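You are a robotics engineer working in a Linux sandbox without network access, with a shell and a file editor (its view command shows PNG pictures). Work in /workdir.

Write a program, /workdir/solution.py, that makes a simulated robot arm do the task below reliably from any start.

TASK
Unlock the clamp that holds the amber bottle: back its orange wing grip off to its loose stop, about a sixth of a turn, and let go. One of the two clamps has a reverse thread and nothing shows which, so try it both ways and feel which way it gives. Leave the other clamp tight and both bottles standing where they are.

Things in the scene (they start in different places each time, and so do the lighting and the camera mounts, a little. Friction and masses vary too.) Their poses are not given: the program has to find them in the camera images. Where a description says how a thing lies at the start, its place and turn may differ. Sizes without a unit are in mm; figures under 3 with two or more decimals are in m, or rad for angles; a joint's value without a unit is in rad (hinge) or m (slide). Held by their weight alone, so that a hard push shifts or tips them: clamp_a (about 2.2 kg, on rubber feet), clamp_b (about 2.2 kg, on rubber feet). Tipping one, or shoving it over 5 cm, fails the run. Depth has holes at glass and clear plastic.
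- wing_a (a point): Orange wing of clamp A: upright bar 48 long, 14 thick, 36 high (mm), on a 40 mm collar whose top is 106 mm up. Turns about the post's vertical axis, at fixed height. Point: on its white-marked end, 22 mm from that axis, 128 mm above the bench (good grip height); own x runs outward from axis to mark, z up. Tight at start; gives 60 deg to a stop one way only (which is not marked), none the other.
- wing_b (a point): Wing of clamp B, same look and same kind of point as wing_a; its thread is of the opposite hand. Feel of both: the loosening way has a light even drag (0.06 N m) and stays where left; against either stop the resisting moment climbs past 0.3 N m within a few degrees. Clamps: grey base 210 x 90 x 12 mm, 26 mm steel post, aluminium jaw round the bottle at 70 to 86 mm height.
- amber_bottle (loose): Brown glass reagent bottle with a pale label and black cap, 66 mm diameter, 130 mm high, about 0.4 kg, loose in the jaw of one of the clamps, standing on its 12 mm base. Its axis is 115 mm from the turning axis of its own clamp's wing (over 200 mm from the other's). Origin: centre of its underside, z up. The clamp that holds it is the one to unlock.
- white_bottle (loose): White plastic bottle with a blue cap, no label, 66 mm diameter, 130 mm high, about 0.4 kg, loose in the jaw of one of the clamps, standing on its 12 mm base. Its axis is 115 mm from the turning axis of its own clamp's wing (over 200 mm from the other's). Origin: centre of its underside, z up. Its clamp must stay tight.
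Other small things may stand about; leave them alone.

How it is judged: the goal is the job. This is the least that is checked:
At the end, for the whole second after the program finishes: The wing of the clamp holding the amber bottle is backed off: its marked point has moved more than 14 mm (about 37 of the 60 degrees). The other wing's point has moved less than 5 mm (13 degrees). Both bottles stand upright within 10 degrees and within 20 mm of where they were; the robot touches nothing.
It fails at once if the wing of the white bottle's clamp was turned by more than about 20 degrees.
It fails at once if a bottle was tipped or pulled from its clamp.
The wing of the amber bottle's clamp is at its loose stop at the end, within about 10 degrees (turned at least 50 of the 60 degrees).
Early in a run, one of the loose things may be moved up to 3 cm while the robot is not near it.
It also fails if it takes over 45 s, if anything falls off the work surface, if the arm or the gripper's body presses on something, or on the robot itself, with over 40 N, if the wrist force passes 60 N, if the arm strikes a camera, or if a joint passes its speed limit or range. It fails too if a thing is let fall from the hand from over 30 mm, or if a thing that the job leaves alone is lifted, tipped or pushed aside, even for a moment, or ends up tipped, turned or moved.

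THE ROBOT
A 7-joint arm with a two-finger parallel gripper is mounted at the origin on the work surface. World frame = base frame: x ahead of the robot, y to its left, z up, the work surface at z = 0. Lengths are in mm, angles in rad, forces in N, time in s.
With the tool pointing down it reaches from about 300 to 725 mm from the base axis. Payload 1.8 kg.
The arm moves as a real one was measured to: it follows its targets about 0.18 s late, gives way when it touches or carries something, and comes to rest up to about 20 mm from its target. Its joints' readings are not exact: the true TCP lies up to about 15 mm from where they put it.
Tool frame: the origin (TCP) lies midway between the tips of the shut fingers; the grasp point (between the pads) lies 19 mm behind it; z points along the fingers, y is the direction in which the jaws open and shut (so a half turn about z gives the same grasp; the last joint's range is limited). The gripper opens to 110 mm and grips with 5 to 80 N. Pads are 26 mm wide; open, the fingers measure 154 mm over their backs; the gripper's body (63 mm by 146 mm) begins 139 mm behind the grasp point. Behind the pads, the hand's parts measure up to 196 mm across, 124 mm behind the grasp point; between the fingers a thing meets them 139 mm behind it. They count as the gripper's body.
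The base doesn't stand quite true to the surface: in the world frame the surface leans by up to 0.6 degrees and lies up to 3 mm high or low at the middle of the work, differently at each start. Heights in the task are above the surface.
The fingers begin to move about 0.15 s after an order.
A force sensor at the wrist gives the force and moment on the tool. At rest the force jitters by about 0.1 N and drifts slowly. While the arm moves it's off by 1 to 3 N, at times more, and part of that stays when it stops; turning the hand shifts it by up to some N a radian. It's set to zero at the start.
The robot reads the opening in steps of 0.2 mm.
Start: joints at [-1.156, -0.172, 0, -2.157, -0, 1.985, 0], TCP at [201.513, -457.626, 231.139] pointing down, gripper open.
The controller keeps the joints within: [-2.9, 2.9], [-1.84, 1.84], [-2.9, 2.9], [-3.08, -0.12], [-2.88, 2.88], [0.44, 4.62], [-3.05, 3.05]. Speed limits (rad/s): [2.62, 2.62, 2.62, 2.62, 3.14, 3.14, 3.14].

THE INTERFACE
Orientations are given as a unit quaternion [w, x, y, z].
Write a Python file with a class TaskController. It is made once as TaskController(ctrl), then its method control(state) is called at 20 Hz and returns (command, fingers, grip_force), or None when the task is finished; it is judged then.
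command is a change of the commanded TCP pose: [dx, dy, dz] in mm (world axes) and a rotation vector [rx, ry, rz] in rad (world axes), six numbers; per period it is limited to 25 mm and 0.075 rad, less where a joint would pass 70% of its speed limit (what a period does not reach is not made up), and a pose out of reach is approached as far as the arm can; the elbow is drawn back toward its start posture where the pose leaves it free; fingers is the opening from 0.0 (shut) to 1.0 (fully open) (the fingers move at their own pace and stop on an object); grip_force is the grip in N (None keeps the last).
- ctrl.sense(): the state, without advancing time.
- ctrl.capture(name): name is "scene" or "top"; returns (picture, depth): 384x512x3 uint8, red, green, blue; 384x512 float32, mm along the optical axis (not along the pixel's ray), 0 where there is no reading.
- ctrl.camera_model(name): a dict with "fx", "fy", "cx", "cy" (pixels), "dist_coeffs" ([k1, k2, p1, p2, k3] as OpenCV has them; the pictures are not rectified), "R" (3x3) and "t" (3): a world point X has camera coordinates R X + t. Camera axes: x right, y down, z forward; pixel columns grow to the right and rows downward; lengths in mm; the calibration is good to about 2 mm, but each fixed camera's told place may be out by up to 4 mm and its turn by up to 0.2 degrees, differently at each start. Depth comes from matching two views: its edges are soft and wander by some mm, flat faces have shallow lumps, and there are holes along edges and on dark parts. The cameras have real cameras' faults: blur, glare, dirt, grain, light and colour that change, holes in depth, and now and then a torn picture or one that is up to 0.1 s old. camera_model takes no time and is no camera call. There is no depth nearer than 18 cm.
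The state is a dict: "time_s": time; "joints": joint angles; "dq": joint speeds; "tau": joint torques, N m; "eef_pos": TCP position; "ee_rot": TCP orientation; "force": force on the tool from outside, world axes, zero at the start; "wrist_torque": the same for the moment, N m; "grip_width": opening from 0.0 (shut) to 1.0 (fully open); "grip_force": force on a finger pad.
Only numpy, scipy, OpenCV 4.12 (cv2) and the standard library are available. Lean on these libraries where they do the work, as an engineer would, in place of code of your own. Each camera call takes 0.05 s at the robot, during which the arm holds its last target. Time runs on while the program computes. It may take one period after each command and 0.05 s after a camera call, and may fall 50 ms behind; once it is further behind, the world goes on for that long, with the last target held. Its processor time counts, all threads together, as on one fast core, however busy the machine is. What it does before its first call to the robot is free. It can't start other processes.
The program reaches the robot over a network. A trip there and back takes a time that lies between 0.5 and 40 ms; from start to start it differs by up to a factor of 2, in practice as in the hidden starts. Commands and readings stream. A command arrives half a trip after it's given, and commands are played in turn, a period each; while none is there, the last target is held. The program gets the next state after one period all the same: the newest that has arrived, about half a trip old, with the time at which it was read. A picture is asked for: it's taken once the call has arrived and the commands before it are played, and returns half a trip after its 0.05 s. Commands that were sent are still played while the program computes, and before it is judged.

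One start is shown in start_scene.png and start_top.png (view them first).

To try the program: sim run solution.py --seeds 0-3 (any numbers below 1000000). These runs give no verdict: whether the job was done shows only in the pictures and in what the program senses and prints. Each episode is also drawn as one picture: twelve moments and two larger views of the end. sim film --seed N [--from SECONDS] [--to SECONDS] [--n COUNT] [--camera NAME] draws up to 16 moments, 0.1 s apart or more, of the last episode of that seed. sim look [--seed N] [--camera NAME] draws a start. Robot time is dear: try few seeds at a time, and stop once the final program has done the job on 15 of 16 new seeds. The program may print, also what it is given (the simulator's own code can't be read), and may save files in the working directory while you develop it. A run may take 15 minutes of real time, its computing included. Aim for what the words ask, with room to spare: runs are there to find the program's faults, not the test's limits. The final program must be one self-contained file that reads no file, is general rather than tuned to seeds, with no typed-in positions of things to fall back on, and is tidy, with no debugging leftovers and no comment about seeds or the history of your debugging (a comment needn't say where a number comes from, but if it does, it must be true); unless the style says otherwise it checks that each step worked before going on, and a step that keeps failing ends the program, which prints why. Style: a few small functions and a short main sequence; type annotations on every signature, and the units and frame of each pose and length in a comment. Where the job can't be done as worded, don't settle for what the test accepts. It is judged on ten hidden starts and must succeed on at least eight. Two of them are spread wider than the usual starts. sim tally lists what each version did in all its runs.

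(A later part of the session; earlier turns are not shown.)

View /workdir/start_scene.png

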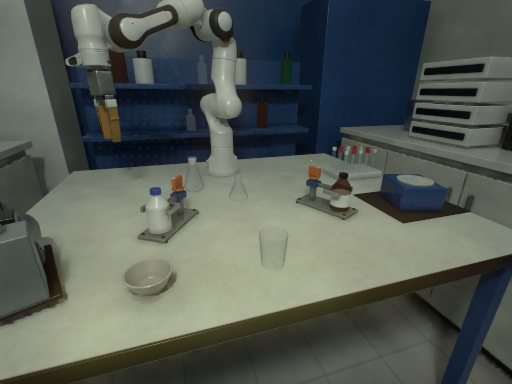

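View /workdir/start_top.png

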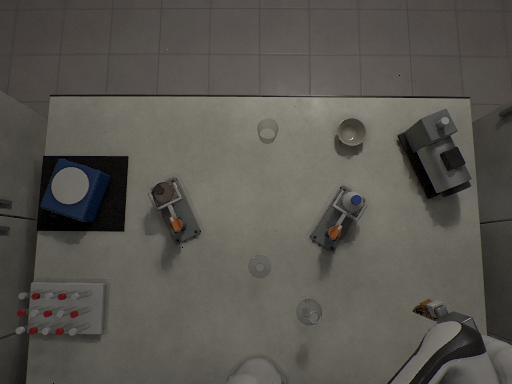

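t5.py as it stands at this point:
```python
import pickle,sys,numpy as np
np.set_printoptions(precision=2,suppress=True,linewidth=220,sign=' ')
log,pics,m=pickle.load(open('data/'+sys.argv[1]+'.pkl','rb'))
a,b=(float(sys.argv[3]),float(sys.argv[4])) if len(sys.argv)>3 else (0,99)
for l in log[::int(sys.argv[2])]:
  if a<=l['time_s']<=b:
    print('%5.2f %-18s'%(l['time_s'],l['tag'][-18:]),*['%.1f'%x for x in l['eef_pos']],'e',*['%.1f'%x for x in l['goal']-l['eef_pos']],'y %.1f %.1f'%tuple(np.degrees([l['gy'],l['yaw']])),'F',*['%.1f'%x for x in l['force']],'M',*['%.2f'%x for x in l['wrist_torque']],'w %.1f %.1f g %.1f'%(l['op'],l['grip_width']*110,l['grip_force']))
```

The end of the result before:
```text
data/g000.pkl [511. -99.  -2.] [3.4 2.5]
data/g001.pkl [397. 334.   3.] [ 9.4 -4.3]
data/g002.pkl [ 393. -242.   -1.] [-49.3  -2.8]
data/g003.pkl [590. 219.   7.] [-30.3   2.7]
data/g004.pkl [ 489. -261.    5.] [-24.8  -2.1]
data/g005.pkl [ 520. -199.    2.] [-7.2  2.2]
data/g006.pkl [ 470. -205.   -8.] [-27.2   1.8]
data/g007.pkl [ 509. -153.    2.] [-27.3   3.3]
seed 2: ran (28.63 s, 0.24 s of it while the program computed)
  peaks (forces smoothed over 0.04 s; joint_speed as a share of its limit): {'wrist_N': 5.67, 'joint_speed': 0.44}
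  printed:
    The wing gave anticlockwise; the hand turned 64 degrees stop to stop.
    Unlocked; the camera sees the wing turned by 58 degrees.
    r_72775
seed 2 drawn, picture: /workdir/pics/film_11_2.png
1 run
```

```bash
cd /workdir; python3 t5.py r_72775 2 3 27
```

View /workdir/pics/film_11_2.png

```text
 3.06 straddle/settle    390.8 -240.5 172.4 e 2.0 -2.1 1.2 y -48.9 -48.2 F -0.3 -0.3 0.3 M -0.03 -0.03 -0.01 w 96.0 96.1 g 0.0
 3.16 straddle/settle    392.1 -240.2 172.8 e 0.7 -2.5 0.8 y -48.9 -48.4 F 0.1 -0.1 0.2 M -0.01 -0.02 0.00 w 96.0 96.1 g 0.0
 3.26 straddle/settle    392.9 -240.3 173.2 e -0.1 -2.3 0.5 y -48.9 -48.5 F 0.0 -0.2 -0.2 M -0.00 -0.02 -0.00 w 96.0 96.1 g 0.0
 3.36 straddle/move      393.3 -240.8 173.5 e -0.5 -1.9 -1.4 y -48.9 -48.7 F 0.1 -0.2 0.3 M -0.01 -0.03 0.01 w 96.0 96.1 g 0.0
 3.46 straddle/move      393.5 -241.3 173.7 e -0.6 -1.4 -5.9 y -48.9 -48.8 F 0.1 -0.1 0.0 M -0.01 -0.01 0.01 w 96.0 96.1 g 0.0
 3.56 straddle/move      393.7 -241.7 173.9 e -0.9 -1.0 -12.3 y -48.9 -48.8 F 0.2 -0.2 0.1 M 0.00 -0.02 0.01 w 96.0 96.1 g 0.0
 3.66 straddle/move      393.9 -242.1 172.8 e -1.1 -0.6 -18.7 y -48.9 -48.9 F -0.0 -0.2 0.4 M 0.00 -0.03 0.00 w 96.0 96.1 g 0.0
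 3.76 straddle/move      393.9 -242.3 169.1 e -1.0 -0.3 -23.0 y -48.9 -48.9 F -0.3 0.3 0.7 M 0.00 0.00 0.00 w 96.0 96.1 g 0.0
 3.86 straddle/move      393.7 -242.4 162.7 e -0.9 -0.3 -24.4 y -48.9 -48.9 F -0.0 -0.3 1.1 M 0.01 0.01 0.01 w 96.0 96.1 g 0.0
 3.96 straddle/move      393.5 -242.4 154.4 e -0.7 -0.3 -23.1 y -48.9 -48.9 F 0.3 0.1 0.2 M 0.02 -0.01 -0.00 w 96.0 96.1 g 0.0
 4.06 straddle/move      393.4 -242.3 145.7 e -0.6 -0.4 -19.6 y -48.9 -48.9 F 0.8 -0.1 -0.8 M 0.01 0.00 -0.00 w 96.0 96.1 g 0.0
 4.16 straddle/move      393.3 -242.2 137.5 e -0.4 -0.4 -14.5 y -48.9 -48.9 F -1.1 0.2 0.1 M 0.01 -0.02 0.00 w 96.0 96.1 g 0.0
 4.26 straddle/rest      393.2 -242.1 130.8 e -0.3 -0.6 -8.2 y -48.9 -48.9 F 0.7 -0.1 -0.3 M 0.00 -0.01 0.00 w 96.0 96.1 g 0.0
 4.36 straddle/rest      393.1 -242.0 126.4 e -0.3 -0.7 -3.7 y -48.9 -48.9 F -0.3 -0.2 -0.6 M 0.00 -0.02 0.01 w 96.0 96.1 g 0.0
 4.46 g/feel_middle/rest 393.1 -241.9 124.5 e -0.2 -0.8 -1.9 y -48.9 -48.9 F -0.1 0.1 -0.1 M -0.00 -0.01 -0.00 w 60.0 96.1 g 0.0
 4.56 g/feel_middle/rest 393.2 -241.9 124.4 e -0.3 -0.8 -1.8 y -48.9 -48.9 F 0.1 0.0 0.2 M -0.01 -0.02 -0.00 w 60.0 96.1 g 0.0
 4.66 g/feel_middle/rest 393.2 -241.9 124.5 e -0.4 -0.8 -1.9 y -48.9 -48.9 F 0.1 0.1 0.4 M 0.01 -0.02 -0.00 w 60.0 89.3 g 0.0
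 4.76 g/feel_middle/rest 393.3 -241.9 124.6 e -0.5 -0.8 -1.9 y -48.9 -48.9 F 0.1 -0.0 0.1 M 0.00 -0.02 -0.00 w 60.0 64.7 g 0.0
 4.86 g/feel_middle/rest 393.3 -241.9 124.6 e -0.5 -0.8 -2.0 y -48.9 -48.9 F 0.4 0.0 0.1 M -0.01 -0.00 0.00 w 60.0 60.5 g 0.0
 4.96 g/feel_middle/rest 393.3 -241.9 124.7 e -0.5 -0.8 -2.0 y -48.9 -48.9 F 0.0 0.0 -0.0 M 0.00 -0.01 -0.00 w 57.8 60.0 g 0.0
 5.06 g/feel_middle/rest 393.3 -241.9 124.7 e -0.5 -0.7 -2.1 y -48.9 -48.9 F 0.1 0.1 0.1 M 0.01 -0.01 0.00 w 55.6 60.0 g 0.0
 5.16 g/feel_middle/rest 393.3 -241.9 124.7 e -0.5 -0.7 -2.1 y -48.9 -48.9 F -0.1 0.1 0.3 M 0.01 -0.02 0.00 w 53.4 58.5 g 0.0
 5.26 g/feel_middle/rest 393.3 -242.0 124.8 e -0.5 -0.7 -2.1 y -48.9 -48.9 F 0.2 0.1 0.1 M -0.01 -0.02 -0.00 w 51.2 56.2 g 0.0
 5.36 g/feel_middle/rest 393.4 -242.0 124.8 e -0.5 -0.7 -2.2 y -48.9 -48.9 F 0.2 -0.0 0.2 M 0.00 -0.01 0.00 w 49.0 54.0 g 0.0
 5.46 g/feel_middle/rest 393.4 -242.0 124.9 e -0.5 -0.7 -2.2 y -48.9 -48.9 F 0.2 0.1 0.1 M 0.01 0.00 0.00 w 46.8 52.0 g 0.0
 5.56 g/feel_middle/rest 393.4 -242.0 124.9 e -0.5 -0.7 -2.3 y -48.9 -48.9 F 0.0 0.1 0.3 M -0.01 -0.01 -0.00 w 44.6 49.8 g 0.0
 5.66 g/feel_middle/rest 393.4 -242.0 124.9 e -0.5 -0.7 -2.3 y -48.9 -48.9 F 0.2 0.0 0.3 M 0.01 -0.01 0.01 w 42.4 47.5 g 0.0
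 5.76 g/feel_middle/rest 393.4 -242.0 125.0 e -0.5 -0.7 -2.3 y -48.9 -48.9 F 0.2 0.1 0.2 M 0.01 -0.01 0.00 w 40.2 45.3 g 0.0
 5.86 g/feel_middle/rest 393.4 -242.0 125.0 e -0.6 -0.7 -2.3 y -48.9 -48.9 F -0.0 -0.1 0.2 M -0.00 -0.02 0.01 w 38.0 43.1 g 0.0
 5.96 g/feel_middle/rest 393.4 -242.0 125.0 e -0.6 -0.7 -2.4 y -48.9 -48.9 F 0.1 0.0 0.2 M -0.00 -0.01 0.00 w 35.8 40.8 g 0.0
 6.06 g/feel_middle/rest 393.4 -242.0 125.0 e -0.6 -0.7 -2.4 y -48.9 -48.9 F 0.0 -0.2 0.3 M 0.01 0.00 -0.01 w 33.6 38.8 g 0.0
 6.16 g/feel_middle/rest 393.4 -242.0 125.1 e -0.6 -0.7 -2.4 y -48.9 -48.9 F 0.0 0.1 0.3 M 0.00 0.00 -0.01 w 31.4 36.6 g 0.0
 6.26 g/feel_middle/rest 393.4 -242.0 125.1 e -0.6 -0.7 -2.4 y -48.9 -48.9 F 0.3 -0.1 0.3 M 0.02 0.00 -0.00 w 29.2 34.3 g 0.0
 6.36 entre_on_wing/move 393.0 -242.6 125.1 e -2.5 -2.2 -2.4 y -48.9 -48.9 F -1.1 -0.0 0.1 M -0.06 0.32 -0.01 w 43.1 32.1 g 0.4
 6.46 entre_on_wing/move 392.3 -243.3 124.9 e -5.4 -4.5 -2.2 y -48.9 -49.0 F -1.2 0.2 0.8 M -0.00 0.39 -0.01 w 43.1 29.9 g 0.5
 6.56 n_wing/settle/rest 391.5 -244.3 124.8 e -5.3 -4.1 -2.2 y -48.9 -49.1 F 0.6 0.0 -0.1 M 0.04 -0.05 -0.01 w 43.1 40.6 g 0.0
 6.66 n_wing/settle/rest 390.1 -246.4 124.7 e -3.8 -2.1 -2.1 y -48.9 -49.4 F -0.3 -0.4 -0.2 M 0.00 -0.02 -0.00 w 43.1 42.8 g 0.0
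 6.76 n_wing/settle/rest 388.5 -248.3 124.5 e -2.3 -0.2 -1.8 y -48.9 -49.6 F 0.4 -0.2 -0.1 M -0.02 0.00 -0.01 w 43.1 43.1 g 0.0
 6.86 n_wing/settle/rest 387.8 -249.0 124.4 e -1.6 0.6 -1.7 y -48.9 -49.7 F 0.1 -0.1 0.2 M -0.02 0.01 0.02 w 43.1 43.1 g 0.0
 6.96 tre_on_wing/settle 387.8 -248.9 124.3 e -1.6 0.5 -1.7 y -48.9 -49.7 F 0.2 0.1 0.1 M 0.00 -0.01 0.00 w 43.1 43.1 g 0.0
 7.06 tre_on_wing/settle 388.0 -248.5 124.3 e -1.8 0.1 -1.7 y -48.9 -49.6 F 0.2 0.0 0.2 M 0.02 -0.02 0.01 w 43.1 43.1 g 0.0
 7.16 tre_on_wing/settle 388.0 -248.2 124.1 e -1.8 -0.2 -1.5 y -48.9 -49.5 F 0.0 -0.1 0.2 M 0.01 -0.03 0.00 w 43.1 43.1 g 0.0
 7.26 g/feel_collar/rest 387.7 -248.1 123.7 e -1.5 -0.3 -1.0 y -48.9 -49.5 F -0.0 -0.2 0.2 M 0.01 -0.02 -0.00 w 24.0 43.1 g 0.0
 7.36 g/feel_collar/rest 387.3 -248.1 123.2 e -1.1 -0.3 -0.5 y -48.9 -49.4 F -0.1 0.1 0.2 M -0.01 -0.03 0.00 w 24.0 43.1 g 0.0
 7.46 g/feel_collar/rest 387.0 -248.2 122.8 e -0.8 -0.3 -0.1 y -48.9 -49.4 F 0.1 0.2 0.1 M 0.02 -0.03 -0.00 w 24.0 36.3 g 0.0
 7.56 n_wing/feel_collar 386.8 -248.2 122.6 e -0.6 -0.3 -0.6 y -48.9 -49.4 F -0.0 -0.0 0.1 M 0.01 -0.02 -0.01 w 24.0 25.4 g 0.0
 7.66 n_wing/feel_collar 386.8 -248.2 122.6 e -0.6 -0.3 -2.0 y -48.9 -49.4 F 0.1 0.1 0.1 M 0.01 -0.03 -0.00 w 24.0 24.1 g 0.0
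 7.76 n_wing/feel_collar 386.9 -248.2 122.4 e -0.6 -0.2 -3.3 y -48.9 -49.4 F -0.2 -0.1 0.1 M 0.02 -0.02 0.01 w 24.0 24.1 g 0.0
 7.86 n_wing/feel_collar 386.8 -248.2 121.8 e -0.6 -0.2 -4.1 y -48.9 -49.3 F -0.3 -0.2 0.2 M -0.00 -0.03 0.00 w 24.0 23.9 g 0.0
 7.96 n_wing/feel_collar 386.5 -248.1 120.9 e -0.3 -0.4 -4.6 y -48.9 -49.3 F -0.0 -0.1 0.3 M 0.01 -0.02 0.01 w 24.0 23.9 g 0.0
 8.06 n_wing/feel_collar 386.2 -247.9 119.9 e 0.0 -0.5 -4.9 y -48.9 -49.3 F 0.0 -0.0 0.4 M 0.00 -0.03 0.00 w 24.0 23.9 g 0.0
 8.16 n_wing/feel_collar 385.9 -247.7 118.9 e 0.4 -0.7 -5.3 y -48.9 -49.3 F 0.1 0.0 0.3 M 0.03 -0.02 0.00 w 24.0 23.9 g 0.0
 8.26 n_wing/feel_collar 385.6 -247.6 117.9 e 0.6 -0.8 -5.7 y -48.9 -49.3 F 0.0 0.1 -0.1 M 0.02 -0.02 -0.01 w 24.0 23.9 g 0.0
 8.36 n_wing/feel_collar 385.5 -247.5 116.7 e 0.7 -0.9 -5.9 y -48.9 -49.3 F -0.2 0.0 0.0 M 0.02 -0.01 -0.01 w 24.0 23.9 g 0.0
 8.46 n_wing/feel_collar 385.5 -247.5 115.3 e 0.8 -0.9 -6.0 y -48.9 -49.3 F 0.5 -0.1 -0.0 M 0.03 -0.01 0.00 w 24.0 23.9 g 0.0
 8.56 n_wing/feel_collar 385.5 -247.5 113.9 e 0.8 -0.9 -5.9 y -48.9 -49.3 F 0.2 -0.1 -0.2 M 0.02 -0.04 0.01 w 24.0 23.9 g 0.0
 8.66 n_wing/feel_collar 385.5 -247.6 112.4 e 0.7 -0.9 -5.9 y -48.9 -49.3 F 0.2 -0.1 -0.0 M 0.02 -0.01 0.01 w 24.0 23.9 g 0.0
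 8.76 n_wing/feel_collar 385.5 -247.6 110.9 e 0.7 -0.8 -5.8 y -48.9 -49.2 F 0.2 0.0 -0.2 M 0.02 -0.02 -0.00 w 24.0 23.9 g 0.0
 8.86 n_wing/feel_collar 385.5 -247.6 109.5 e 0.7 -0.8 -5.8 y -48.9 -49.2 F -0.0 -0.1 0.2 M 0.03 -0.01 0.01 w 24.0 23.9 g 0.0
 8.96 n_wing/feel_collar 385.5 -247.6 108.1 e 0.7 -0.8 -5.8 y -48.9 -49.2 F -0.2 0.0 -0.0 M 0.02 -0.02 0.01 w 24.0 23.9 g 0.0
 9.06 entre_on_wing/move 385.6 -247.7 107.3 e 0.6 -0.8 -4.5 y -48.9 -49.2 F -1.2 0.7 3.8 M 0.28 0.36 0.01 w 24.0 23.9 g 1.8
 9.16 entre_on_wing/move 385.6 -247.7 107.3 e 0.6 -0.7 2.2 y -48.9 -49.2 F -0.7 0.5 3.5 M 0.25 0.31 0.01 w 24.0 23.9 g 1.9
 9.26 entre_on_wing/move 385.6 -247.7 107.3 e 0.6 -0.8 8.8 y -48.9 -49.2 F -0.9 0.8 3.8 M 0.25 0.35 0.01 w 24.0 23.9 g 1.8
 9.36 entre_on_wing/rest 385.8 -247.7 107.6 e 0.5 -0.7 9.7 y -48.9 -49.2 F -0.6 0.4 1.7 M 0.18 0.28 -0.01 w 96.0 23.9 g 0.8
 9.46 entre_on_wing/rest 386.2 -247.9 108.3 e 0.1 -0.5 9.0 y -48.9 -49.2 F 0.2 0.1 0.4 M 0.02 -0.01 -0.00 w 96.0 23.9 g 0.0
 9.56 entre_on_wing/rest 386.7 -248.1 109.2 e -0.5 -0.3 8.2 y -48.9 -49.2 F 0.2 -0.3 0.2 M 0.01 -0.01 -0.00 w 96.0 30.9 g 0.0
 9.66 entre_on_wing/move 387.0 -248.2 109.6 e -0.8 -0.2 7.7 y -48.7 -49.2 F 0.3 -0.1 0.3 M 0.03 -0.00 0.01 w 96.0 66.0 g 0.0
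 9.76 entre_on_wing/move 387.1 -248.2 109.7 e -0.9 -0.2 7.6 y -46.9 -49.2 F -0.1 -0.1 0.2 M 0.01 -0.01 -0.01 w 96.0 91.8 g 0.0
 9.86 entre_on_wing/move 387.0 -248.3 109.7 e -0.8 -0.2 7.6 y -43.7 -49.1 F 0.0 -0.1 -0.1 M 0.02 -0.00 -0.00 w 96.0 95.6 g 0.0
 9.96 entre_on_wing/move 387.1 -248.2 109.7 e -0.9 -0.2 7.6 y -39.0 -48.3 F -0.0 -0.4 0.1 M 0.03 -0.00 -0.02 w 96.0 95.8 g 0.0
10.06 entre_on_wing/move 387.4 -247.8 109.7 e -1.1 -0.6 7.6 y -33.3 -45.8 F 0.2 -0.0 0.8 M 0.05 -0.01 -0.01 w 96.0 96.1 g 0.0
10.16 entre_on_wing/move 387.5 -247.7 109.8 e -1.2 -0.8 7.6 y -26.8 -41.9 F -0.1 0.3 0.2 M 0.04 -0.01 -0.01 w 96.0 96.1 g 0.0
10.26 entre_on_wing/move 387.4 -247.9 109.8 e -1.1 -0.5 7.5 y -19.5 -36.8 F 0.1 -0.6 0.5 M 0.03 0.00 -0.01 w 96.0 96.1 g 0.0
10.36 entre_on_wing/move 387.2 -248.3 109.9 e -1.0 -0.2 7.4 y -11.8 -30.7 F 0.2 -0.6 0.3 M 0.03 0.02 -0.01 w 96.0 96.1 g 0.0
10.46 entre_on_wing/move 387.0 -248.6 110.0 e -0.8 0.2 7.3 y -3.9 -23.9 F -0.1 -0.0 0.4 M 0.03 0.02 -0.01 w 96.0 96.1 g 0.0
10.56 entre_on_wing/move 386.9 -248.8 110.1 e -0.7 0.4 7.2 y 4.0 -16.5 F 0.3 0.1 -0.4 M 0.02 0.02 -0.01 w 96.0 96.1 g 0.0
10.66 entre_on_wing/move 386.8 -249.0 110.2 e -0.6 0.6 7.1 y 11.7 -8.8 F 0.7 0.3 -0.9 M 0.03 0.04 -0.01 w 96.0 96.1 g 0.0
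10.76 entre_on_wing/move 386.7 -249.2 110.2 e -0.5 0.8 7.1 y 18.9 -1.0 F 0.3 0.8 -0.3 M 0.02 0.06 0.00 w 96.0 96.1 g 0.0
10.86 entre_on_wing/move 386.6 -249.3 110.1 e -0.4 0.9 7.2 y 25.5 6.7 F -0.2 -0.3 0.8 M -0.00 0.06 -0.00 w 96.0 96.1 g 0.0
10.96 entre_on_wing/move 386.5 -249.5 110.1 e -0.3 1.0 7.2 y 31.2 14.1 F 0.2 -0.1 0.7 M -0.02 0.07 -0.00 w 96.0 96.1 g 0.0
11.06 entre_on_wing/move 386.4 -249.6 110.1 e -0.2 1.1 7.3 y 35.8 20.8 F -0.3 0.0 0.6 M -0.02 0.09 0.00 w 96.0 96.1 g 0.0
11.16 entre_on_wing/move 386.3 -249.6 110.0 e -0.1 1.2 7.3 y 39.1 26.8 F -0.1 0.5 0.3 M -0.04 0.08 0.00 w 96.0 96.1 g 0.0
11.26 entre_on_wing/move 386.3 -249.7 110.0 e -0.1 1.2 7.3 y 40.9 31.8 F 0.1 0.3 0.0 M -0.03 0.09 0.01 w 96.0 96.1 g 0.0
11.36 entre_on_wing/rest 386.3 -249.7 110.0 e -0.1 1.2 7.3 y 41.1 35.6 F -0.4 -0.3 -0.4 M -0.03 0.09 0.00 w 96.0 96.1 g 0.0
11.46 g/feel_middle/rest 386.3 -249.7 110.0 e -0.1 1.2 7.3 y 41.1 38.0 F -0.0 0.3 0.1 M -0.04 0.10 0.01 w 90.0 96.1 g 0.0
11.56 g/feel_middle/rest 386.3 -249.7 110.0 e -0.1 1.2 7.3 y 41.1 39.0 F 0.0 0.2 -0.0 M -0.05 0.09 0.01 w 90.0 96.1 g 0.0
11.66 g/feel_middle/rest 386.3 -249.7 110.0 e -0.1 1.2 7.3 y 41.1 39.4 F -0.2 0.3 0.1 M -0.04 0.10 0.00 w 90.0 92.8 g 0.0
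11.76 g/feel_middle/rest 386.3 -249.7 110.0 e -0.1 1.2 7.3 y 41.1 39.6 F 0.0 0.3 0.1 M -0.04 0.09 0.01 w 90.0 90.3 g 0.0
11.86 g/feel_middle/rest 386.3 -249.7 110.0 e -0.1 1.2 7.3 y 41.1 39.6 F 0.1 0.1 0.1 M -0.04 0.09 0.00 w 90.0 90.1 g 0.0
11.96 g/feel_middle/rest 386.3 -249.7 110.0 e -0.1 1.3 7.3 y 41.1 39.7 F -0.0 0.2 0.1 M -0.02 0.09 -0.00 w 87.8 90.1 g 0.0
12.06 g/feel_middle/rest 386.3 -249.7 110.0 e -0.1 1.2 7.3 y 41.1 39.7 F -0.1 0.0 -0.1 M -0.04 0.09 -0.00 w 85.6 90.1 g 0.0
12.16 g/feel_middle/rest 386.3 -249.7 110.0 e -0.1 1.2 7.3 y 41.1 39.7 F -0.0 0.1 -0.0 M -0.04 0.10 0.01 w 83.4 88.3 g 0.0
12.26 g/feel_middle/rest 386.3 -249.7 110.0 e -0.1 1.2 7.3 y 41.1 39.7 F 0.0 -0.1 0.2 M -0.04 0.10 0.02 w 81.2 86.4 g 0.0
12.36 g/feel_middle/rest 386.4 -249.6 110.0 e -0.2 1.1 7.3 y 41.1 39.7 F -0.1 0.3 0.0 M -0.04 0.10 0.00 w 79.0 84.1 g 0.0
12.46 g/feel_middle/rest 386.5 -249.3 110.0 e -0.3 0.9 7.3 y 41.1 39.8 F 0.3 -0.0 -0.0 M -0.03 0.09 0.00 w 76.8 81.9 g 0.0
12.56 g/feel_middle/rest 386.7 -249.0 110.0 e -0.5 0.5 7.3 y 41.1 39.8 F -0.1 0.1 0.1 M -0.03 0.09 -0.01 w 74.6 79.6 g 0.0
12.66 g/feel_middle/rest 386.9 -248.7 110.0 e -0.7 0.3 7.3 y 41.1 39.9 F -0.0 0.1 0.2 M -0.03 0.08 -0.01 w 72.4 77.4 g 0.0
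12.76 g/feel_middle/rest 387.0 -248.6 110.0 e -0.8 0.2 7.3 y 41.1 39.9 F -0.1 -0.0 0.2 M -0.03 0.08 0.00 w 70.2 75.4 g 0.0
12.86 g/feel_middle/rest 387.0 -248.7 110.0 e -0.7 0.2 7.3 y 41.1 39.9 F -0.0 0.1 0.0 M -0.02 0.09 0.01 w 68.0 73.2 g 0.0
12.96 g/feel_middle/rest 386.9 -248.8 110.0 e -0.7 0.4 7.3 y 41.1 39.9 F 0.2 0.0 0.0 M -0.02 0.10 -0.01 w 65.8 70.9 g 0.0
13.06 g/feel_middle/rest 386.8 -248.9 110.0 e -0.6 0.5 7.3 y 41.1 39.9 F 0.0 0.0 0.0 M -0.03 0.09 -0.00 w 63.6 68.7 g 0.0
13.16 g/feel_middle/rest 386.8 -249.0 110.1 e -0.6 0.6 7.3 y 41.1 39.9 F -0.2 0.1 0.0 M -0.02 0.08 0.00 w 61.4 66.4 g 0.0
13.26 g/feel_middle/rest 386.7 -249.1 110.1 e -0.5 0.6 7.3 y 41.1 39.9 F -0.1 0.2 0.2 M -0.02 0.09 0.00 w 59.2 64.2 g 0.0
13.36 g/feel_middle/rest 386.7 -249.1 110.1 e -0.5 0.7 7.3 y 41.1 39.9 F -0.1 0.0 0.2 M -0.03 0.09 0.01 w 57.0 62.2 g 0.0
13.46 g/feel_middle/rest 386.7 -249.2 110.1 e -0.5 0.7 7.2 y 41.1 39.9 F -0.1 -0.1 0.1 M -0.03 0.09 0.02 w 54.8 60.0 g 0.0
13.56 g/feel_middle/rest 386.6 -249.2 110.1 e -0.4 0.8 7.2 y 41.1 39.9 F -0.1 0.0 0.1 M -0.03 0.08 0.00 w 52.6 57.7 g 0.0
13.66 entre_on_wing/rest 386.6 -249.3 110.1 e -0.4 0.9 7.2 y 41.1 39.9 F 1.0 -0.8 -0.3 M -0.37 -0.25 -0.01 w 96.0 55.5 g 0.7
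13.76 entre_on_wing/rest 387.0 -250.0 110.6 e -0.8 1.6 6.8 y 41.1 39.9 F 3.2 -2.6 -3.8 M -0.81 -0.91 -0.02 w 96.0 53.3 g 1.9
13.86 entre_on_wing/move 387.3 -250.7 110.8 e -1.1 2.2 6.4 y 40.2 39.9 F 0.1 -0.3 -0.0 M -0.04 0.12 -0.01 w 96.0 59.0 g 0.0
13.96 entre_on_wing/move 387.4 -250.6 110.9 e -1.1 2.0 6.3 y 37.6 39.9 F 0.0 0.5 0.1 M -0.00 0.09 -0.00 w 96.0 88.6 g 0.0
14.06 entre_on_wing/move 387.2 -250.9 110.9 e -0.8 2.1 6.1 y 33.7 39.9 F 0.1 0.2 0.1 M 0.01 0.07 0.02 w 96.0 95.1 g 0.0
14.16 entre_on_wing/move 386.6 -251.8 110.9 e 0.0 2.9 5.9 y 28.5 38.7 F 0.5 0.0 0.7 M -0.03 0.08 0.01 w 96.0 95.8 g 0.0
14.26 entre_on_wing/move 386.1 -252.7 110.9 e 0.8 3.5 5.6 y 22.3 35.7 F -0.2 0.3 0.2 M -0.04 0.10 0.01 w 96.0 96.1 g 0.0
14.36 entre_on_wing/move 385.9 -252.9 110.9 e 1.2 3.5 5.3 y 15.4 31.2 F 0.1 -0.2 0.0 M -0.02 0.10 0.02 w 96.0 96.1 g 0.0
14.46 entre_on_wing/move 386.0 -252.8 110.9 e 1.3 3.0 4.9 y 7.9 25.6 F -0.2 0.4 -0.1 M -0.00 0.08 0.03 w 96.0 96.1 g 0.0
14.56 entre_on_wing/move 386.3 -252.5 111.0 e 1.3 2.4 4.5 y 0.0 19.1 F -0.4 0.6 -0.5 M -0.01 0.07 0.02 w 96.0 96.1 g 0.0
14.66 entre_on_wing/move 386.4 -252.3 111.0 e 1.4 1.9 4.2 y -7.9 12.0 F 0.2 1.2 0.8 M 0.02 0.07 0.01 w 96.0 96.1 g 0.0
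14.76 entre_on_wing/move 386.5 -252.2 111.0 e 1.6 1.4 3.8 y -15.7 4.4 F -0.3 0.2 0.4 M 0.02 0.06 -0.00 w 96.0 96.1 g 0.0
14.86 entre_on_wing/move 386.5 -252.1 111.0 e 1.9 1.1 3.5 y -23.2 -3.4 F 0.0 0.4 -0.1 M 0.03 0.04 0.01 w 96.0 96.1 g 0.0
14.96 entre_on_wing/move 386.5 -252.1 111.0 e 2.1 0.8 3.2 y -30.1 -11.2 F -1.0 -0.7 0.3 M 0.04 0.05 0.01 w 96.0 96.1 g 0.0
15.06 entre_on_wing/move 386.5 -252.0 110.9 e 2.2 0.5 2.9 y -36.3 -18.7 F -0.3 -0.4 0.5 M 0.04 0.03 -0.01 w 96.0 96.1 g 0.0
< truncated 26 characters >86.6 -251.9 110.9 e 2.4 0.2 2.7 y -41.5 -25.8 F -0.2 0.5 0.1 M 0.05 0.02 -0.01 w 96.0 96.1 g 0.0
15.26 entre_on_wing/move 386.6 -251.9 110.9 e 2.5 -0.0 2.6 y -45.5 -32.2 F -1.0 0.5 -0.2 M 0.06 0.02 0.00 w 96.0 96.1 g 0.0
15.36 entre_on_wing/move 386.6 -251.9 110.9 e 2.6 -0.1 2.5 y -48.0 -37.8 F -0.4 0.8 0.6 M 0.05 0.01 0.00 w 96.0 96.1 g 0.0
15.46 entre_on_wing/move 386.6 -251.9 110.9 e 2.6 -0.2 2.5 y -48.9 -42.2 F -0.3 0.0 0.1 M 0.04 0.01 -0.01 w 96.0 96.1 g 0.0
15.56 n_wing/settle/rest 386.5 -251.9 110.9 e 2.7 -0.1 2.5 y -48.9 -45.3 F -0.4 0.0 0.1 M 0.06 -0.00 -0.00 w 30.0 96.1 g 0.0
15.66 n_wing/settle/rest 386.5 -251.9 110.9 e 2.7 -0.1 2.5 y -48.9 -46.9 F 0.1 0.1 0.0 M 0.05 -0.01 -0.00 w 30.0 96.1 g 0.0
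15.76 n_wing/settle/rest 386.5 -251.9 110.9 e 2.7 -0.1 2.5 y -48.9 -47.6 F 0.0 0.3 0.3 M 0.05 -0.02 0.01 w 30.0 73.2 g 0.0
15.86 tre_on_wing/settle 386.5 -251.9 110.9 e 2.7 -0.1 2.5 y -48.9 -47.8 F -0.1 0.1 0.1 M 0.05 0.00 0.01 w 30.0 38.6 g 0.0
15.96 tre_on_wing/settle 386.5 -251.9 110.8 e 2.7 -0.1 2.5 y -48.9 -47.9 F 0.1 0.2 0.2 M 0.03 -0.02 0.01 w 30.0 31.1 g 0.0
16.06 tre_on_wing/settle 386.6 -251.9 110.9 e 2.7 -0.1 2.5 y -48.9 -48.0 F -0.1 0.2 0.2 M 0.05 -0.00 -0.00 w 30.0 30.1 g 0.0
16.16 tre_on_wing/settle 386.9 -252.2 111.2 e 2.3 0.1 2.1 y -48.9 -48.2 F -0.3 0.1 -0.2 M 0.07 -0.01 -0.01 w 30.0 30.1 g 0.0
16.26 tre_on_wing/settle 387.8 -252.7 112.0 e 1.4 0.7 1.3 y -48.9 -48.4 F 0.0 0.0 -0.3 M 0.05 -0.00 -0.00 w 30.0 30.1 g 0.0
16.36 tre_on_wing/settle 388.7 -253.3 113.0 e 0.5 1.3 0.3 y -48.9 -48.5 F 0.1 0.0 0.2 M 0.04 -0.01 0.01 w 30.0 30.1 g 0.0
16.46 tre_on_wing/settle 389.1 -253.6 113.8 e 0.1 1.6 -0.5 y -48.9 -48.7 F -0.1 0.1 -0.2 M 0.06 -0.00 -0.00 w 30.0 30.1 g 0.0
16.56 tre_on_wing/settle 389.0 -253.9 114.2 e 0.2 1.9 -0.9 y -48.9 -48.7 F 0.1 -0.2 0.1 M 0.05 -0.01 0.00 w 30.0 30.1 g 0.0
16.66 tre_on_wing/settle 388.7 -254.4 114.2 e 0.5 2.3 -0.9 y -48.9 -48.8 F 0.2 0.1 -0.1 M 0.04 -0.01 0.00 w 30.0 30.1 g 0.0
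16.76 tre_on_wing/settle 388.4 -254.8 114.0 e 0.8 2.7 -0.7 y -48.9 -48.9 F -0.3 -0.3 0.1 M 0.03 -0.03 -0.01 w 30.0 30.1 g 0.0
16.86 tre_on_wing/settle 388.1 -255.0 113.6 e 1.1 3.0 -0.3 y -48.9 -49.0 F -0.1 -0.3 0.0 M 0.02 -0.03 -0.00 w 30.0 30.1 g 0.0
16.96 tre_on_wing/settle 388.1 -255.0 113.2 e 1.1 2.9 0.1 y -48.9 -49.0 F -0.0 0.1 0.0 M 0.02 -0.02 0.00 w 30.0 30.1 g 0.0
17.06 tre_on_wing/settle 388.2 -254.7 112.9 e 1.1 2.7 0.4 y -48.9 -49.1 F 0.2 -0.1 -0.0 M 0.01 -0.04 -0.00 w 30.0 30.1 g 0.0
17.16 tre_on_wing/settle 388.3 -254.3 112.8 e 0.9 2.2 0.5 y -48.9 -49.1 F -0.3 -0.1 0.1 M 0.02 -0.02 -0.00 w 30.0 30.1 g 0.0
17.26 tre_on_wing/settle 388.6 -253.7 112.8 e 0.6 1.7 0.5 y -48.9 -49.2 F -0.0 0.1 0.1 M 0.02 -0.02 -0.00 w 30.0 30.1 g 0.0
17.36 grip_wing/rest     389.0 -253.1 112.8 e 0.2 1.1 0.5 y -48.9 -49.1 F -0.2 0.3 0.2 M 0.02 -0.03 -0.00 w 30.0 30.1 g 0.0
17.46 grip_wing/rest     389.3 -252.6 112.8 e -0.1 0.6 0.5 y -48.9 -49.1 F 0.0 -0.1 -0.2 M 0.01 -0.04 0.00 w 30.0 30.1 g 0.0
17.56 grip_wing          389.5 -252.3 112.8 e -0.3 0.3 0.5 y -48.9 -49.1 F 0.1 0.0 0.1 M 0.02 -0.04 0.01 w 28.5 30.1 g 0.0
17.66 grip_wing          389.6 -252.3 112.8 e -0.4 0.2 0.5 y -48.9 -49.1 F 0.0 -0.1 -0.1 M 0.03 -0.02 0.00 w 25.5 30.1 g 0.0
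17.76 grip_wing          389.6 -252.3 112.8 e -0.4 0.2 0.5 y -48.9 -49.1 F 0.3 0.0 -0.0 M 0.01 -0.02 -0.00 w 22.5 29.1 g 0.0
17.86 grip_wing          389.6 -252.3 112.8 e -0.4 0.2 0.5 y -48.9 -49.1 F -0.0 -0.0 -0.1 M 0.01 -0.03 -0.01 w 19.5 26.4 g 0.0
17.96 grip_wing          389.6 -252.2 112.8 e -0.4 0.2 0.5 y -48.9 -49.1 F -0.0 -0.1 -0.1 M 0.01 -0.02 -0.00 w 16.5 23.4 g 0.0
18.06 grip_wing          389.6 -252.2 112.8 e -0.4 0.2 0.5 y -48.9 -49.1 F -0.1 0.1 -0.1 M 0.02 -0.02 0.01 w 13.5 20.4 g 0.0
18.16 grip_wing          389.6 -252.2 112.8 e -0.4 0.1 0.5 y -48.9 -49.1 F 0.2 -0.1 0.0 M -0.00 -0.02 0.01 w 10.5 17.4 g 0.0
18.26 grip_wing          389.7 -252.2 112.8 e -0.5 0.1 0.5 y -48.9 -49.1 F -0.3 -0.5 0.3 M -0.25 0.22 0.01 w 7.5 14.4 g 0.6
18.36 grip_wing          389.5 -252.3 112.8 e -0.2 0.3 0.5 y -48.9 -49.2 F 0.0 -0.0 0.2 M 0.01 -0.02 -0.07 w 0.0 13.7 g 5.0
18.46 grip_wing          389.5 -252.3 112.8 e -0.3 0.3 0.5 y -48.9 -49.2 F 0.1 -0.1 0.0 M -0.01 0.01 -0.07 w 0.0 13.4 g 8.3
18.56 grip_wing          389.5 -252.3 112.8 e -0.2 0.3 0.5 y -48.9 -49.2 F -0.1 -0.1 -0.1 M -0.07 0.04 -0.05 w 0.0 13.2 g 11.6
18.66 grip_wing          389.5 -252.3 112.8 e -0.3 0.3 0.5 y -48.9 -49.2 F -0.1 -0.0 -0.1 M -0.10 0.04 -0.06 w 0.0 13.2 g 15.0
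18.76 grip_wing          389.5 -252.3 112.8 e -0.3 0.3 0.5 y -48.9 -49.2 F -0.4 -0.1 -0.0 M -0.10 0.07 -0.05 w 0.0 12.9 g 18.3
18.86 en/turn_until_stop 389.5 -252.3 112.8 e -0.3 0.2 0.5 y -50.4 -49.2 F -0.1 -0.1 -0.1 M -0.12 0.06 -0.05 w 0.0 12.7 g 20.0
18.96 en/turn_until_stop 389.5 -252.3 112.8 e -0.3 0.3 0.5 y -51.9 -49.3 F 0.2 0.3 -0.3 M -0.02 -0.01 -0.03 w 0.0 12.7 g 20.0
19.06 en/turn_until_stop 389.5 -252.3 112.8 e -0.3 0.3 0.5 y -53.4 -50.1 F -0.3 -0.1 -0.3 M -0.08 0.01 0.06 w 0.0 12.7 g 20.0
19.16 en/turn_until_stop 389.5 -252.3 112.8 e -0.3 0.3 0.5 y -54.9 -51.1 F -0.1 0.1 -0.2 M -0.06 0.00 0.15 w 0.0 12.7 g 20.1
19.26 en/turn_until_stop 389.5 -252.3 112.8 e -0.3 0.2 0.5 y -51.0 -52.3 F -0.1 -0.5 -0.2 M -0.08 0.01 0.28 w 0.0 12.7 g 20.3
19.36 en/turn_until_stop 389.5 -252.2 112.8 e -0.3 0.0 0.5 y -49.5 -52.8 F -0.7 -1.6 -0.5 M -0.60 0.28 0.35 w 0.0 12.9 g 20.4
19.46 en/turn_until_stop 389.6 -252.2 112.8 e -0.4 -0.2 0.5 y -48.0 -52.4 F -0.5 -1.4 -0.7 M -0.50 0.25 0.28 w 0.0 12.7 g 20.3
19.56 en/turn_until_stop 389.6 -252.2 112.8 e -0.4 -0.4 0.5 y -46.5 -51.5 F -0.6 -1.4 -0.8 M -0.50 0.24 0.16 w 0.0 12.7 g 20.1
19.66 en/turn_until_stop 389.5 -252.2 112.8 e -0.4 -0.6 0.5 y -45.0 -50.4 F -0.4 -1.4 -0.6 M -0.48 0.24 0.04 w 0.0 12.7 g 20.0
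19.76 en/turn_until_stop 389.6 -252.2 112.8 e -0.4 -0.8 0.5 y -43.5 -49.2 F -0.6 -1.5 -0.1 M -0.44 0.24 -0.07 w 0.0 12.7 g 20.0
19.86 en/turn_until_stop 389.5 -252.2 112.8 e -0.4 -1.0 0.5 y -42.0 -47.9 F -0.9 -1.4 -0.5 M -0.45 0.24 -0.07 w 0.0 12.7 g 20.0
19.96 en/turn_until_stop 389.5 -252.2 112.8 e -0.5 -1.1 0.5 y -40.5 -46.5 F -0.6 -0.9 -0.7 M -0.47 0.27 -0.05 w 0.0 12.7 g 20.0
20.06 en/turn_until_stop 389.5 -252.2 112.8 e -0.5 -1.2 0.5 y -39.0 -45.0 F -0.8 -1.2 -0.2 M -0.49 0.27 -0.05 w 0.0 12.7 g 20.0
20.16 en/turn_until_stop 389.5 -252.2 112.8 e -0.5 -1.4 0.5 y -37.5 -43.6 F -0.7 -1.2 -0.2 M -0.48 0.29 -0.06 w 0.0 12.7 g 20.0
20.26 en/turn_until_stop 389.5 -252.2 112.8 e -0.5 -1.5 0.5 y -36.0 -42.1 F -0.7 -1.3 -0.2 M -0.51 0.31 -0.07 w 0.0 12.7 g 20.0
20.36 en/turn_until_stop 389.5 -252.1 112.8 e -0.6 -1.7 0.5 y -34.5 -40.6 F -0.9 -1.5 -0.3 M -0.54 0.34 -0.06 w 0.0 12.7 g 20.0
20.46 en/turn_until_stop 389.5 -252.1 112.8 e -0.6 -1.8 0.5 y -33.0 -39.1 F -0.9 -1.0 0.0 M -0.54 0.35 -0.06 w 0.0 12.7 g 20.0
20.56 en/turn_until_stop 389.5 -252.1 112.8 e -0.7 -1.9 0.5 y -31.5 -37.6 F -0.8 -1.2 -0.2 M -0.53 0.37 -0.06 w 0.0 12.7 g 20.0
20.66 en/turn_until_stop 389.6 -252.1 112.8 e -0.7 -2.0 0.5 y -30.0 -36.2 F -0.8 -1.1 0.0 M -0.55 0.37 -0.05 w 0.0 12.7 g 20.0
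20.76 en/turn_until_stop 389.5 -252.1 112.8 e -0.7 -2.1 0.5 y -28.5 -34.7 F -0.9 -1.1 -0.1 M -0.58 0.39 -0.05 w 0.0 12.7 g 20.0
20.86 en/turn_until_stop 389.5 -252.1 112.8 e -0.9 -2.3 0.5 y -27.0 -33.2 F -1.1 -1.9 -0.5 M -0.59 0.40 -0.05 w 0.0 12.7 g 20.0
20.96 en/turn_until_stop 389.5 -252.1 112.8 e -1.0 -2.6 0.5 y -25.5 -31.7 F -0.6 -1.9 -0.1 M -0.61 0.42 -0.06 w 0.0 12.7 g 20.0
21.06 en/turn_until_stop 389.5 -252.1 112.8 e -1.0 -2.6 0.5 y -24.0 -30.2 F -0.9 -1.0 -0.0 M -0.60 0.40 -0.05 w 0.0 12.7 g 20.0
21.16 en/turn_until_stop 389.5 -252.1 112.8 e -1.2 -2.8 0.5 y -22.5 -28.7 F -1.2 -1.4 -0.5 M -0.62 0.42 -0.06 w 0.0 12.7 g 20.0
21.26 en/turn_until_stop 389.5 -252.1 112.8 e -1.4 -2.9 0.5 y -21.0 -27.3 F -1.4 -1.0 -0.3 M -0.62 0.44 -0.05 w 0.0 12.7 g 20.0
21.36 en/turn_until_stop 389.5 -252.1 112.8 e -1.5 -2.9 0.5 y -19.5 -25.8 F -1.3 -1.3 0.1 M -0.61 0.43 -0.05 w 0.0 12.7 g 20.0
21.46 en/turn_until_stop 389.5 -252.1 112.8 e -1.6 -3.2 0.5 y -18.0 -24.3 F -1.0 -1.6 -0.2 M -0.62 0.40 -0.04 w 0.0 12.7 g 20.0
21.56 en/turn_until_stop 389.5 -252.1 112.8 e -1.6 -3.3 0.5 y -16.5 -22.8 F -1.0 -1.4 -0.3 M -0.60 0.40 -0.07 w 0.0 12.7 g 20.0
21.66 en/turn_until_stop 389.5 -252.1 112.8 e -1.8 -3.5 0.5 y -15.0 -21.3 F -1.1 -1.3 0.1 M -0.59 0.39 -0.06 w 0.0 12.7 g 20.0
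21.76 en/turn_until_stop 389.5 -252.1 112.8 e -1.9 -3.6 0.5 y -13.5 -19.8 F -0.8 -1.4 -0.1 M -0.57 0.37 -0.06 w 0.0 12.7 g 20.0
21.86 en/turn_until_stop 389.5 -252.1 112.8 e -1.9 -3.8 0.5 y -12.0 -18.3 F -0.6 -1.6 -0.0 M -0.55 0.36 -0.06 w 0.0 12.7 g 20.0
21.96 en/turn_until_stop 389.5 -252.1 112.8 e -1.9 -4.0 0.5 y -10.5 -16.8 F -0.8 -1.5 -0.1 M -0.52 0.35 -0.06 w 0.0 12.7 g 20.0
22.06 en/turn_until_stop 389.5 -252.1 112.8 e -1.9 -4.2 0.5 y -9.0 -15.3 F -0.4 -1.3 -0.1 M -0.52 0.37 -0.05 w 0.0 12.7 g 20.0
22.16 en/turn_until_stop 389.5 -252.2 112.8 e -2.0 -4.3 0.5 y -7.5 -13.8 F -1.2 -1.2 0.2 M -0.49 0.36 -0.05 w 0.0 12.7 g 20.0
22.26 en/turn_until_stop 389.5 -252.2 112.8 e -2.0 -4.4 0.5 y -6.0 -12.3 F -0.8 -1.4 -0.1 M -0.48 0.36 -0.04 w 0.0 12.7 g 20.0
22.36 en/turn_until_stop 389.5 -252.2 112.8 e -2.0 -4.4 0.5 y -4.5 -10.8 F -0.7 -0.9 -0.1 M -0.46 0.36 -0.06 w 0.0 12.7 g 20.0
22.46 en/turn_until_stop 389.5 -252.2 112.8 e -2.1 -4.5 0.5 y -3.0 -9.3 F -1.0 -1.2 -0.0 M -0.46 0.34 -0.06 w 0.0 12.7 g 20.0
22.56 en/turn_until_stop 389.5 -252.2 112.8 e -2.1 -4.6 0.5 y -1.5 -7.8 F -0.6 -1.0 -0.2 M -0.45 0.34 -0.06 w 0.0 12.7 g 20.0
22.66 en/turn_until_stop 389.5 -252.2 112.8 e -2.1 -4.7 0.5 y 0.0 -6.3 F -0.8 -1.0 -0.1 M -0.44 0.34 -0.06 w 0.0 12.7 g 20.0
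22.76 en/turn_until_stop 389.5 -252.2 112.8 e -2.2 -4.7 0.5 y 1.5 -4.8 F -1.1 -1.1 0.1 M -0.42 0.32 -0.04 w 0.0 12.7 g 20.0
22.86 en/turn_until_stop 389.5 -252.2 112.8 e -2.2 -4.7 0.5 y 3.0 -3.3 F -1.0 -0.6 -0.1 M -0.43 0.32 -0.05 w 0.0 12.7 g 20.0
22.96 en/turn_until_stop 389.5 -252.2 112.8 e -2.4 -4.7 0.5 y 4.5 -1.8 F -1.3 -0.5 -0.6 M -0.40 0.32 -0.06 w 0.0 12.7 g 20.0
23.06 en/turn_until_stop 389.5 -252.2 112.8 e -2.5 -4.8 0.5 y 6.0 -0.3 F -0.9 -0.9 -0.1 M -0.40 0.32 -0.06 w 0.0 12.7 g 20.0
23.16 en/turn_until_stop 389.5 -252.2 112.8 e -2.5 -4.8 0.5 y 7.5 1.2 F -0.7 -0.9 0.4 M -0.40 0.31 -0.07 w 0.0 12.7 g 20.0
23.26 en/turn_until_stop 389.5 -252.2 112.8 e -2.5 -4.8 0.5 y 9.0 2.7 F -0.8 -0.8 -0.1 M -0.39 0.30 -0.05 w 0.0 12.7 g 20.0
23.36 en/turn_until_stop 389.5 -252.2 112.8 e -2.5 -4.8 0.5 y 10.5 4.2 F -0.6 -0.4 0.2 M -0.39 0.30 -0.06 w 0.0 12.7 g 20.0
23.46 en/turn_until_stop 389.5 -252.2 112.8 e -2.5 -4.8 0.5 y 12.0 5.7 F -0.7 -0.7 0.4 M -0.39 0.31 -0.05 w 0.0 12.7 g 20.0
23.56 en/turn_until_stop 389.5 -252.2 112.8 e -2.5 -4.8 0.5 y 13.5 7.2 F -0.3 -0.9 0.2 M -0.41 0.31 -0.06 w 0.0 12.7 g 20.0
23.66 en/turn_until_stop 389.5 -252.2 112.8 e -2.5 -4.8 0.5 y 15.0 8.7 F -0.6 -0.8 0.1 M -0.40 0.29 -0.05 w 0.0 12.7 g 20.0
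23.76 en/turn_until_stop 389.5 -252.2 112.8 e -2.6 -4.8 0.5 y 16.5 10.2 F -0.6 -0.4 0.3 M -0.39 0.29 -0.06 w 0.0 12.7 g 20.0
23.86 en/turn_until_stop 389.5 -252.2 112.8 e -2.6 -4.9 0.5 y 18.0 11.7 F -0.5 -0.9 0.4 M -0.45 0.29 -0.16 w 0.0 12.9 g 20.1
23.96 let_go/rest        389.5 -252.2 112.8 e -2.6 -4.8 0.5 y 14.0 12.9 F -0.7 -0.9 0.1 M -0.43 0.27 -0.34 w 0.0 12.9 g 20.2
24.06 let_go/rest        389.5 -252.3 112.8 e -2.5 -4.7 0.5 y 14.0 13.3 F -0.0 0.4 0.2 M -0.08 0.05 -0.37 w 0.0 13.2 g 20.3
24.16 let_go/rest        389.5 -252.3 112.8 e -2.5 -4.7 0.5 y 14.0 13.2 F 0.1 0.6 0.3 M -0.06 0.03 -0.35 w 0.0 12.9 g 20.3
24.26 let_go/rest        389.5 -252.3 112.8 e -2.5 -4.7 0.5 y 14.0 13.1 F 0.2 0.6 0.1 M -0.02 0.02 -0.33 w 60.0 12.9 g 20.3
24.36 let_go/rest        389.5 -252.2 112.8 e -2.6 -4.8 0.5 y 14.0 13.1 F 0.1 0.4 0.2 M 0.02 0.02 -0.13 w 60.0 14.2 g 5.2
24.46 let_go/rest        389.5 -252.2 112.8 e -2.6 -4.8 0.5 y 14.0 13.1 F 0.3 0.3 0.2 M 0.05 0.00 -0.01 w 60.0 20.9 g 0.0
24.56 let_go/rest        389.5 -252.2 112.8 e -2.6 -4.8 0.5 y 14.0 13.1 F 0.1 0.1 0.3 M -0.01 0.03 0.00 w 60.0 51.5 g 0.0
24.66 let_go/move        389.5 -252.2 112.8 e -2.6 -4.8 1.5 y 14.0 13.1 F 0.0 0.1 0.3 M -0.01 0.03 -0.00 w 60.0 59.0 g 0.0
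24.76 let_go/move        389.5 -252.3 112.8 e -2.6 -4.8 9.1 y 14.0 13.1 F -0.1 0.1 0.2 M 0.01 0.02 0.01 w 60.0 60.0 g 0.0
24.86 let_go/move        389.6 -252.3 113.2 e -2.6 -4.8 22.1 y 14.0 13.1 F -0.3 0.1 -0.1 M -0.01 0.03 0.00 w 60.0 60.0 g 0.0
24.96 let_go/move        389.7 -252.4 115.8 e -2.8 -4.6 36.8 y 14.0 13.1 F -0.1 0.9 -1.0 M 0.01 0.05 -0.00 w 60.0 60.0 g 0.0
25.06 let_go/move        390.7 -253.1 122.6 e -3.7 -4.0 49.1 y 14.0 13.1 F -0.6 0.2 -1.2 M -0.01 0.02 0.00 w 60.0 60.0 g 0.0
25.16 let_go/move        391.9 -253.9 135.3 e -4.9 -3.1 55.5 y 14.0 13.1 F 0.1 0.6 -1.1 M -0.03 -0.01 0.01 w 60.0 60.0 g 0.0
25.26 let_go/move        392.9 -254.7 153.3 e -6.0 -2.4 54.6 y 14.0 13.1 F 0.6 -0.6 -1.5 M -0.03 -0.02 -0.00 w 60.0 60.0 g 0.0
25.36 let_go/move        393.5 -255.1 174.3 e -6.6 -2.0 47.1 y 14.0 13.1 F -1.0 -0.5 -0.2 M -0.03 -0.02 -0.01 w 60.0 60.0 g 0.0
25.46 let_go/move        393.6 -255.2 194.9 e -6.6 -1.8 34.1 y 14.0 13.1 F -0.7 -0.2 0.4 M -0.03 0.00 0.00 w 60.0 60.0 g 0.0
25.56 stand_aside/move   393.5 -255.2 212.1 e -7.4 -2.9 17.9 y 13.7 13.1 F -0.2 -0.4 1.6 M -0.02 0.02 0.01 w 60.0 60.0 g 0.0
25.66 stand_aside/move   393.5 -255.2 223.6 e -14.6 -10.3 6.4 y 11.3 13.1 F -0.1 0.1 2.0 M -0.01 0.01 0.00 w 60.0 60.0 g 0.0
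25.76 stand_aside/move   393.5 -255.5 228.2 e -28.0 -23.1 1.8 y 7.0 13.0 F 0.8 0.4 1.2 M 0.06 -0.04 0.01 w 60.0 60.0 g 0.0
25.86 stand_aside/move   390.8 -258.3 228.2 e -44.0 -36.9 1.8 y 1.1 11.6 F 0.9 1.2 0.1 M 0.17 -0.08 0.02 w 60.0 60.0 g 0.0
25.96 stand_aside/move   382.9 -267.8 227.9 e -59.3 -45.5 2.1 y -5.9 8.3 F 1.2 1.0 0.3 M 0.15 -0.14 0.01 w 60.0 60.0 g 0.0
26.06 stand_aside/move   369.0 -284.5 227.6 e -71.7 -46.7 2.4 y -13.5 3.2 F -0.2 1.5 0.3 M 0.07 -0.14 0.01 w 60.0 60.0 g 0.0
26.16 stand_aside/move   348.3 -305.9 227.3 e -79.0 -41.4 2.7 y -21.4 -3.2 F 0.6 0.2 -1.4 M -0.03 -0.12 0.01 w 60.0 60.0 g 0.0
26.26 stand_aside/move   322.2 -327.8 227.0 e -80.9 -33.0 3.0 y -29.0 -10.5 F -0.7 -1.2 0.0 M -0.11 -0.06 0.01 w 60.0 60.0 g 0.0
26.36 stand_aside/move   293.1 -347.3 227.2 e -77.8 -24.0 2.8 y -36.0 -18.2 F 0.2 -0.5 -1.0 M -0.14 -0.00 0.01 w 60.0 60.0 g 0.0
26.46 stand_aside/move   263.3 -363.0 227.6 e -70.3 -15.7 2.4 y -41.9 -25.8 F -0.1 -1.8 0.2 M -0.15 0.05 0.01 w 60.0 60.0 g 0.0
26.56 stand_aside/move   235.2 -374.7 228.3 e -58.8 -8.6 1.7 y -46.2 -32.9 F -0.6 -0.8 -0.1 M -0.15 0.11 0.01 w 60.0 60.0 g 0.0
26.66 stand_aside/move   210.7 -382.6 228.8 e -43.4 -2.9 1.2 y -48.6 -39.1 F -0.1 0.5 0.6 M -0.14 0.16 0.01 w 60.0 60.0 g 0.0
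26.76 stand_aside/rest   191.7 -387.3 229.3 e -25.6 1.5 0.7 y -48.9 -44.0 F -1.0 -0.8 0.1 M -0.12 0.21 0.00 w 60.0 60.0 g 0.0
26.86 stand_aside/rest   179.8 -389.2 229.6 e -13.8 3.4 0.4 y -48.9 -47.1 F -1.7 -0.7 -0.2 M -0.11 0.23 -0.00 w 60.0 60.0 g 0.0
26.96                    175.4 -389.2 229.7 e -9.3 3.4 0.3 y -48.9 -48.4 F -1.3 -0.3 -0.3 M -0.06 0.14 -0.00 w 60.0 60.0 g 0.0
```

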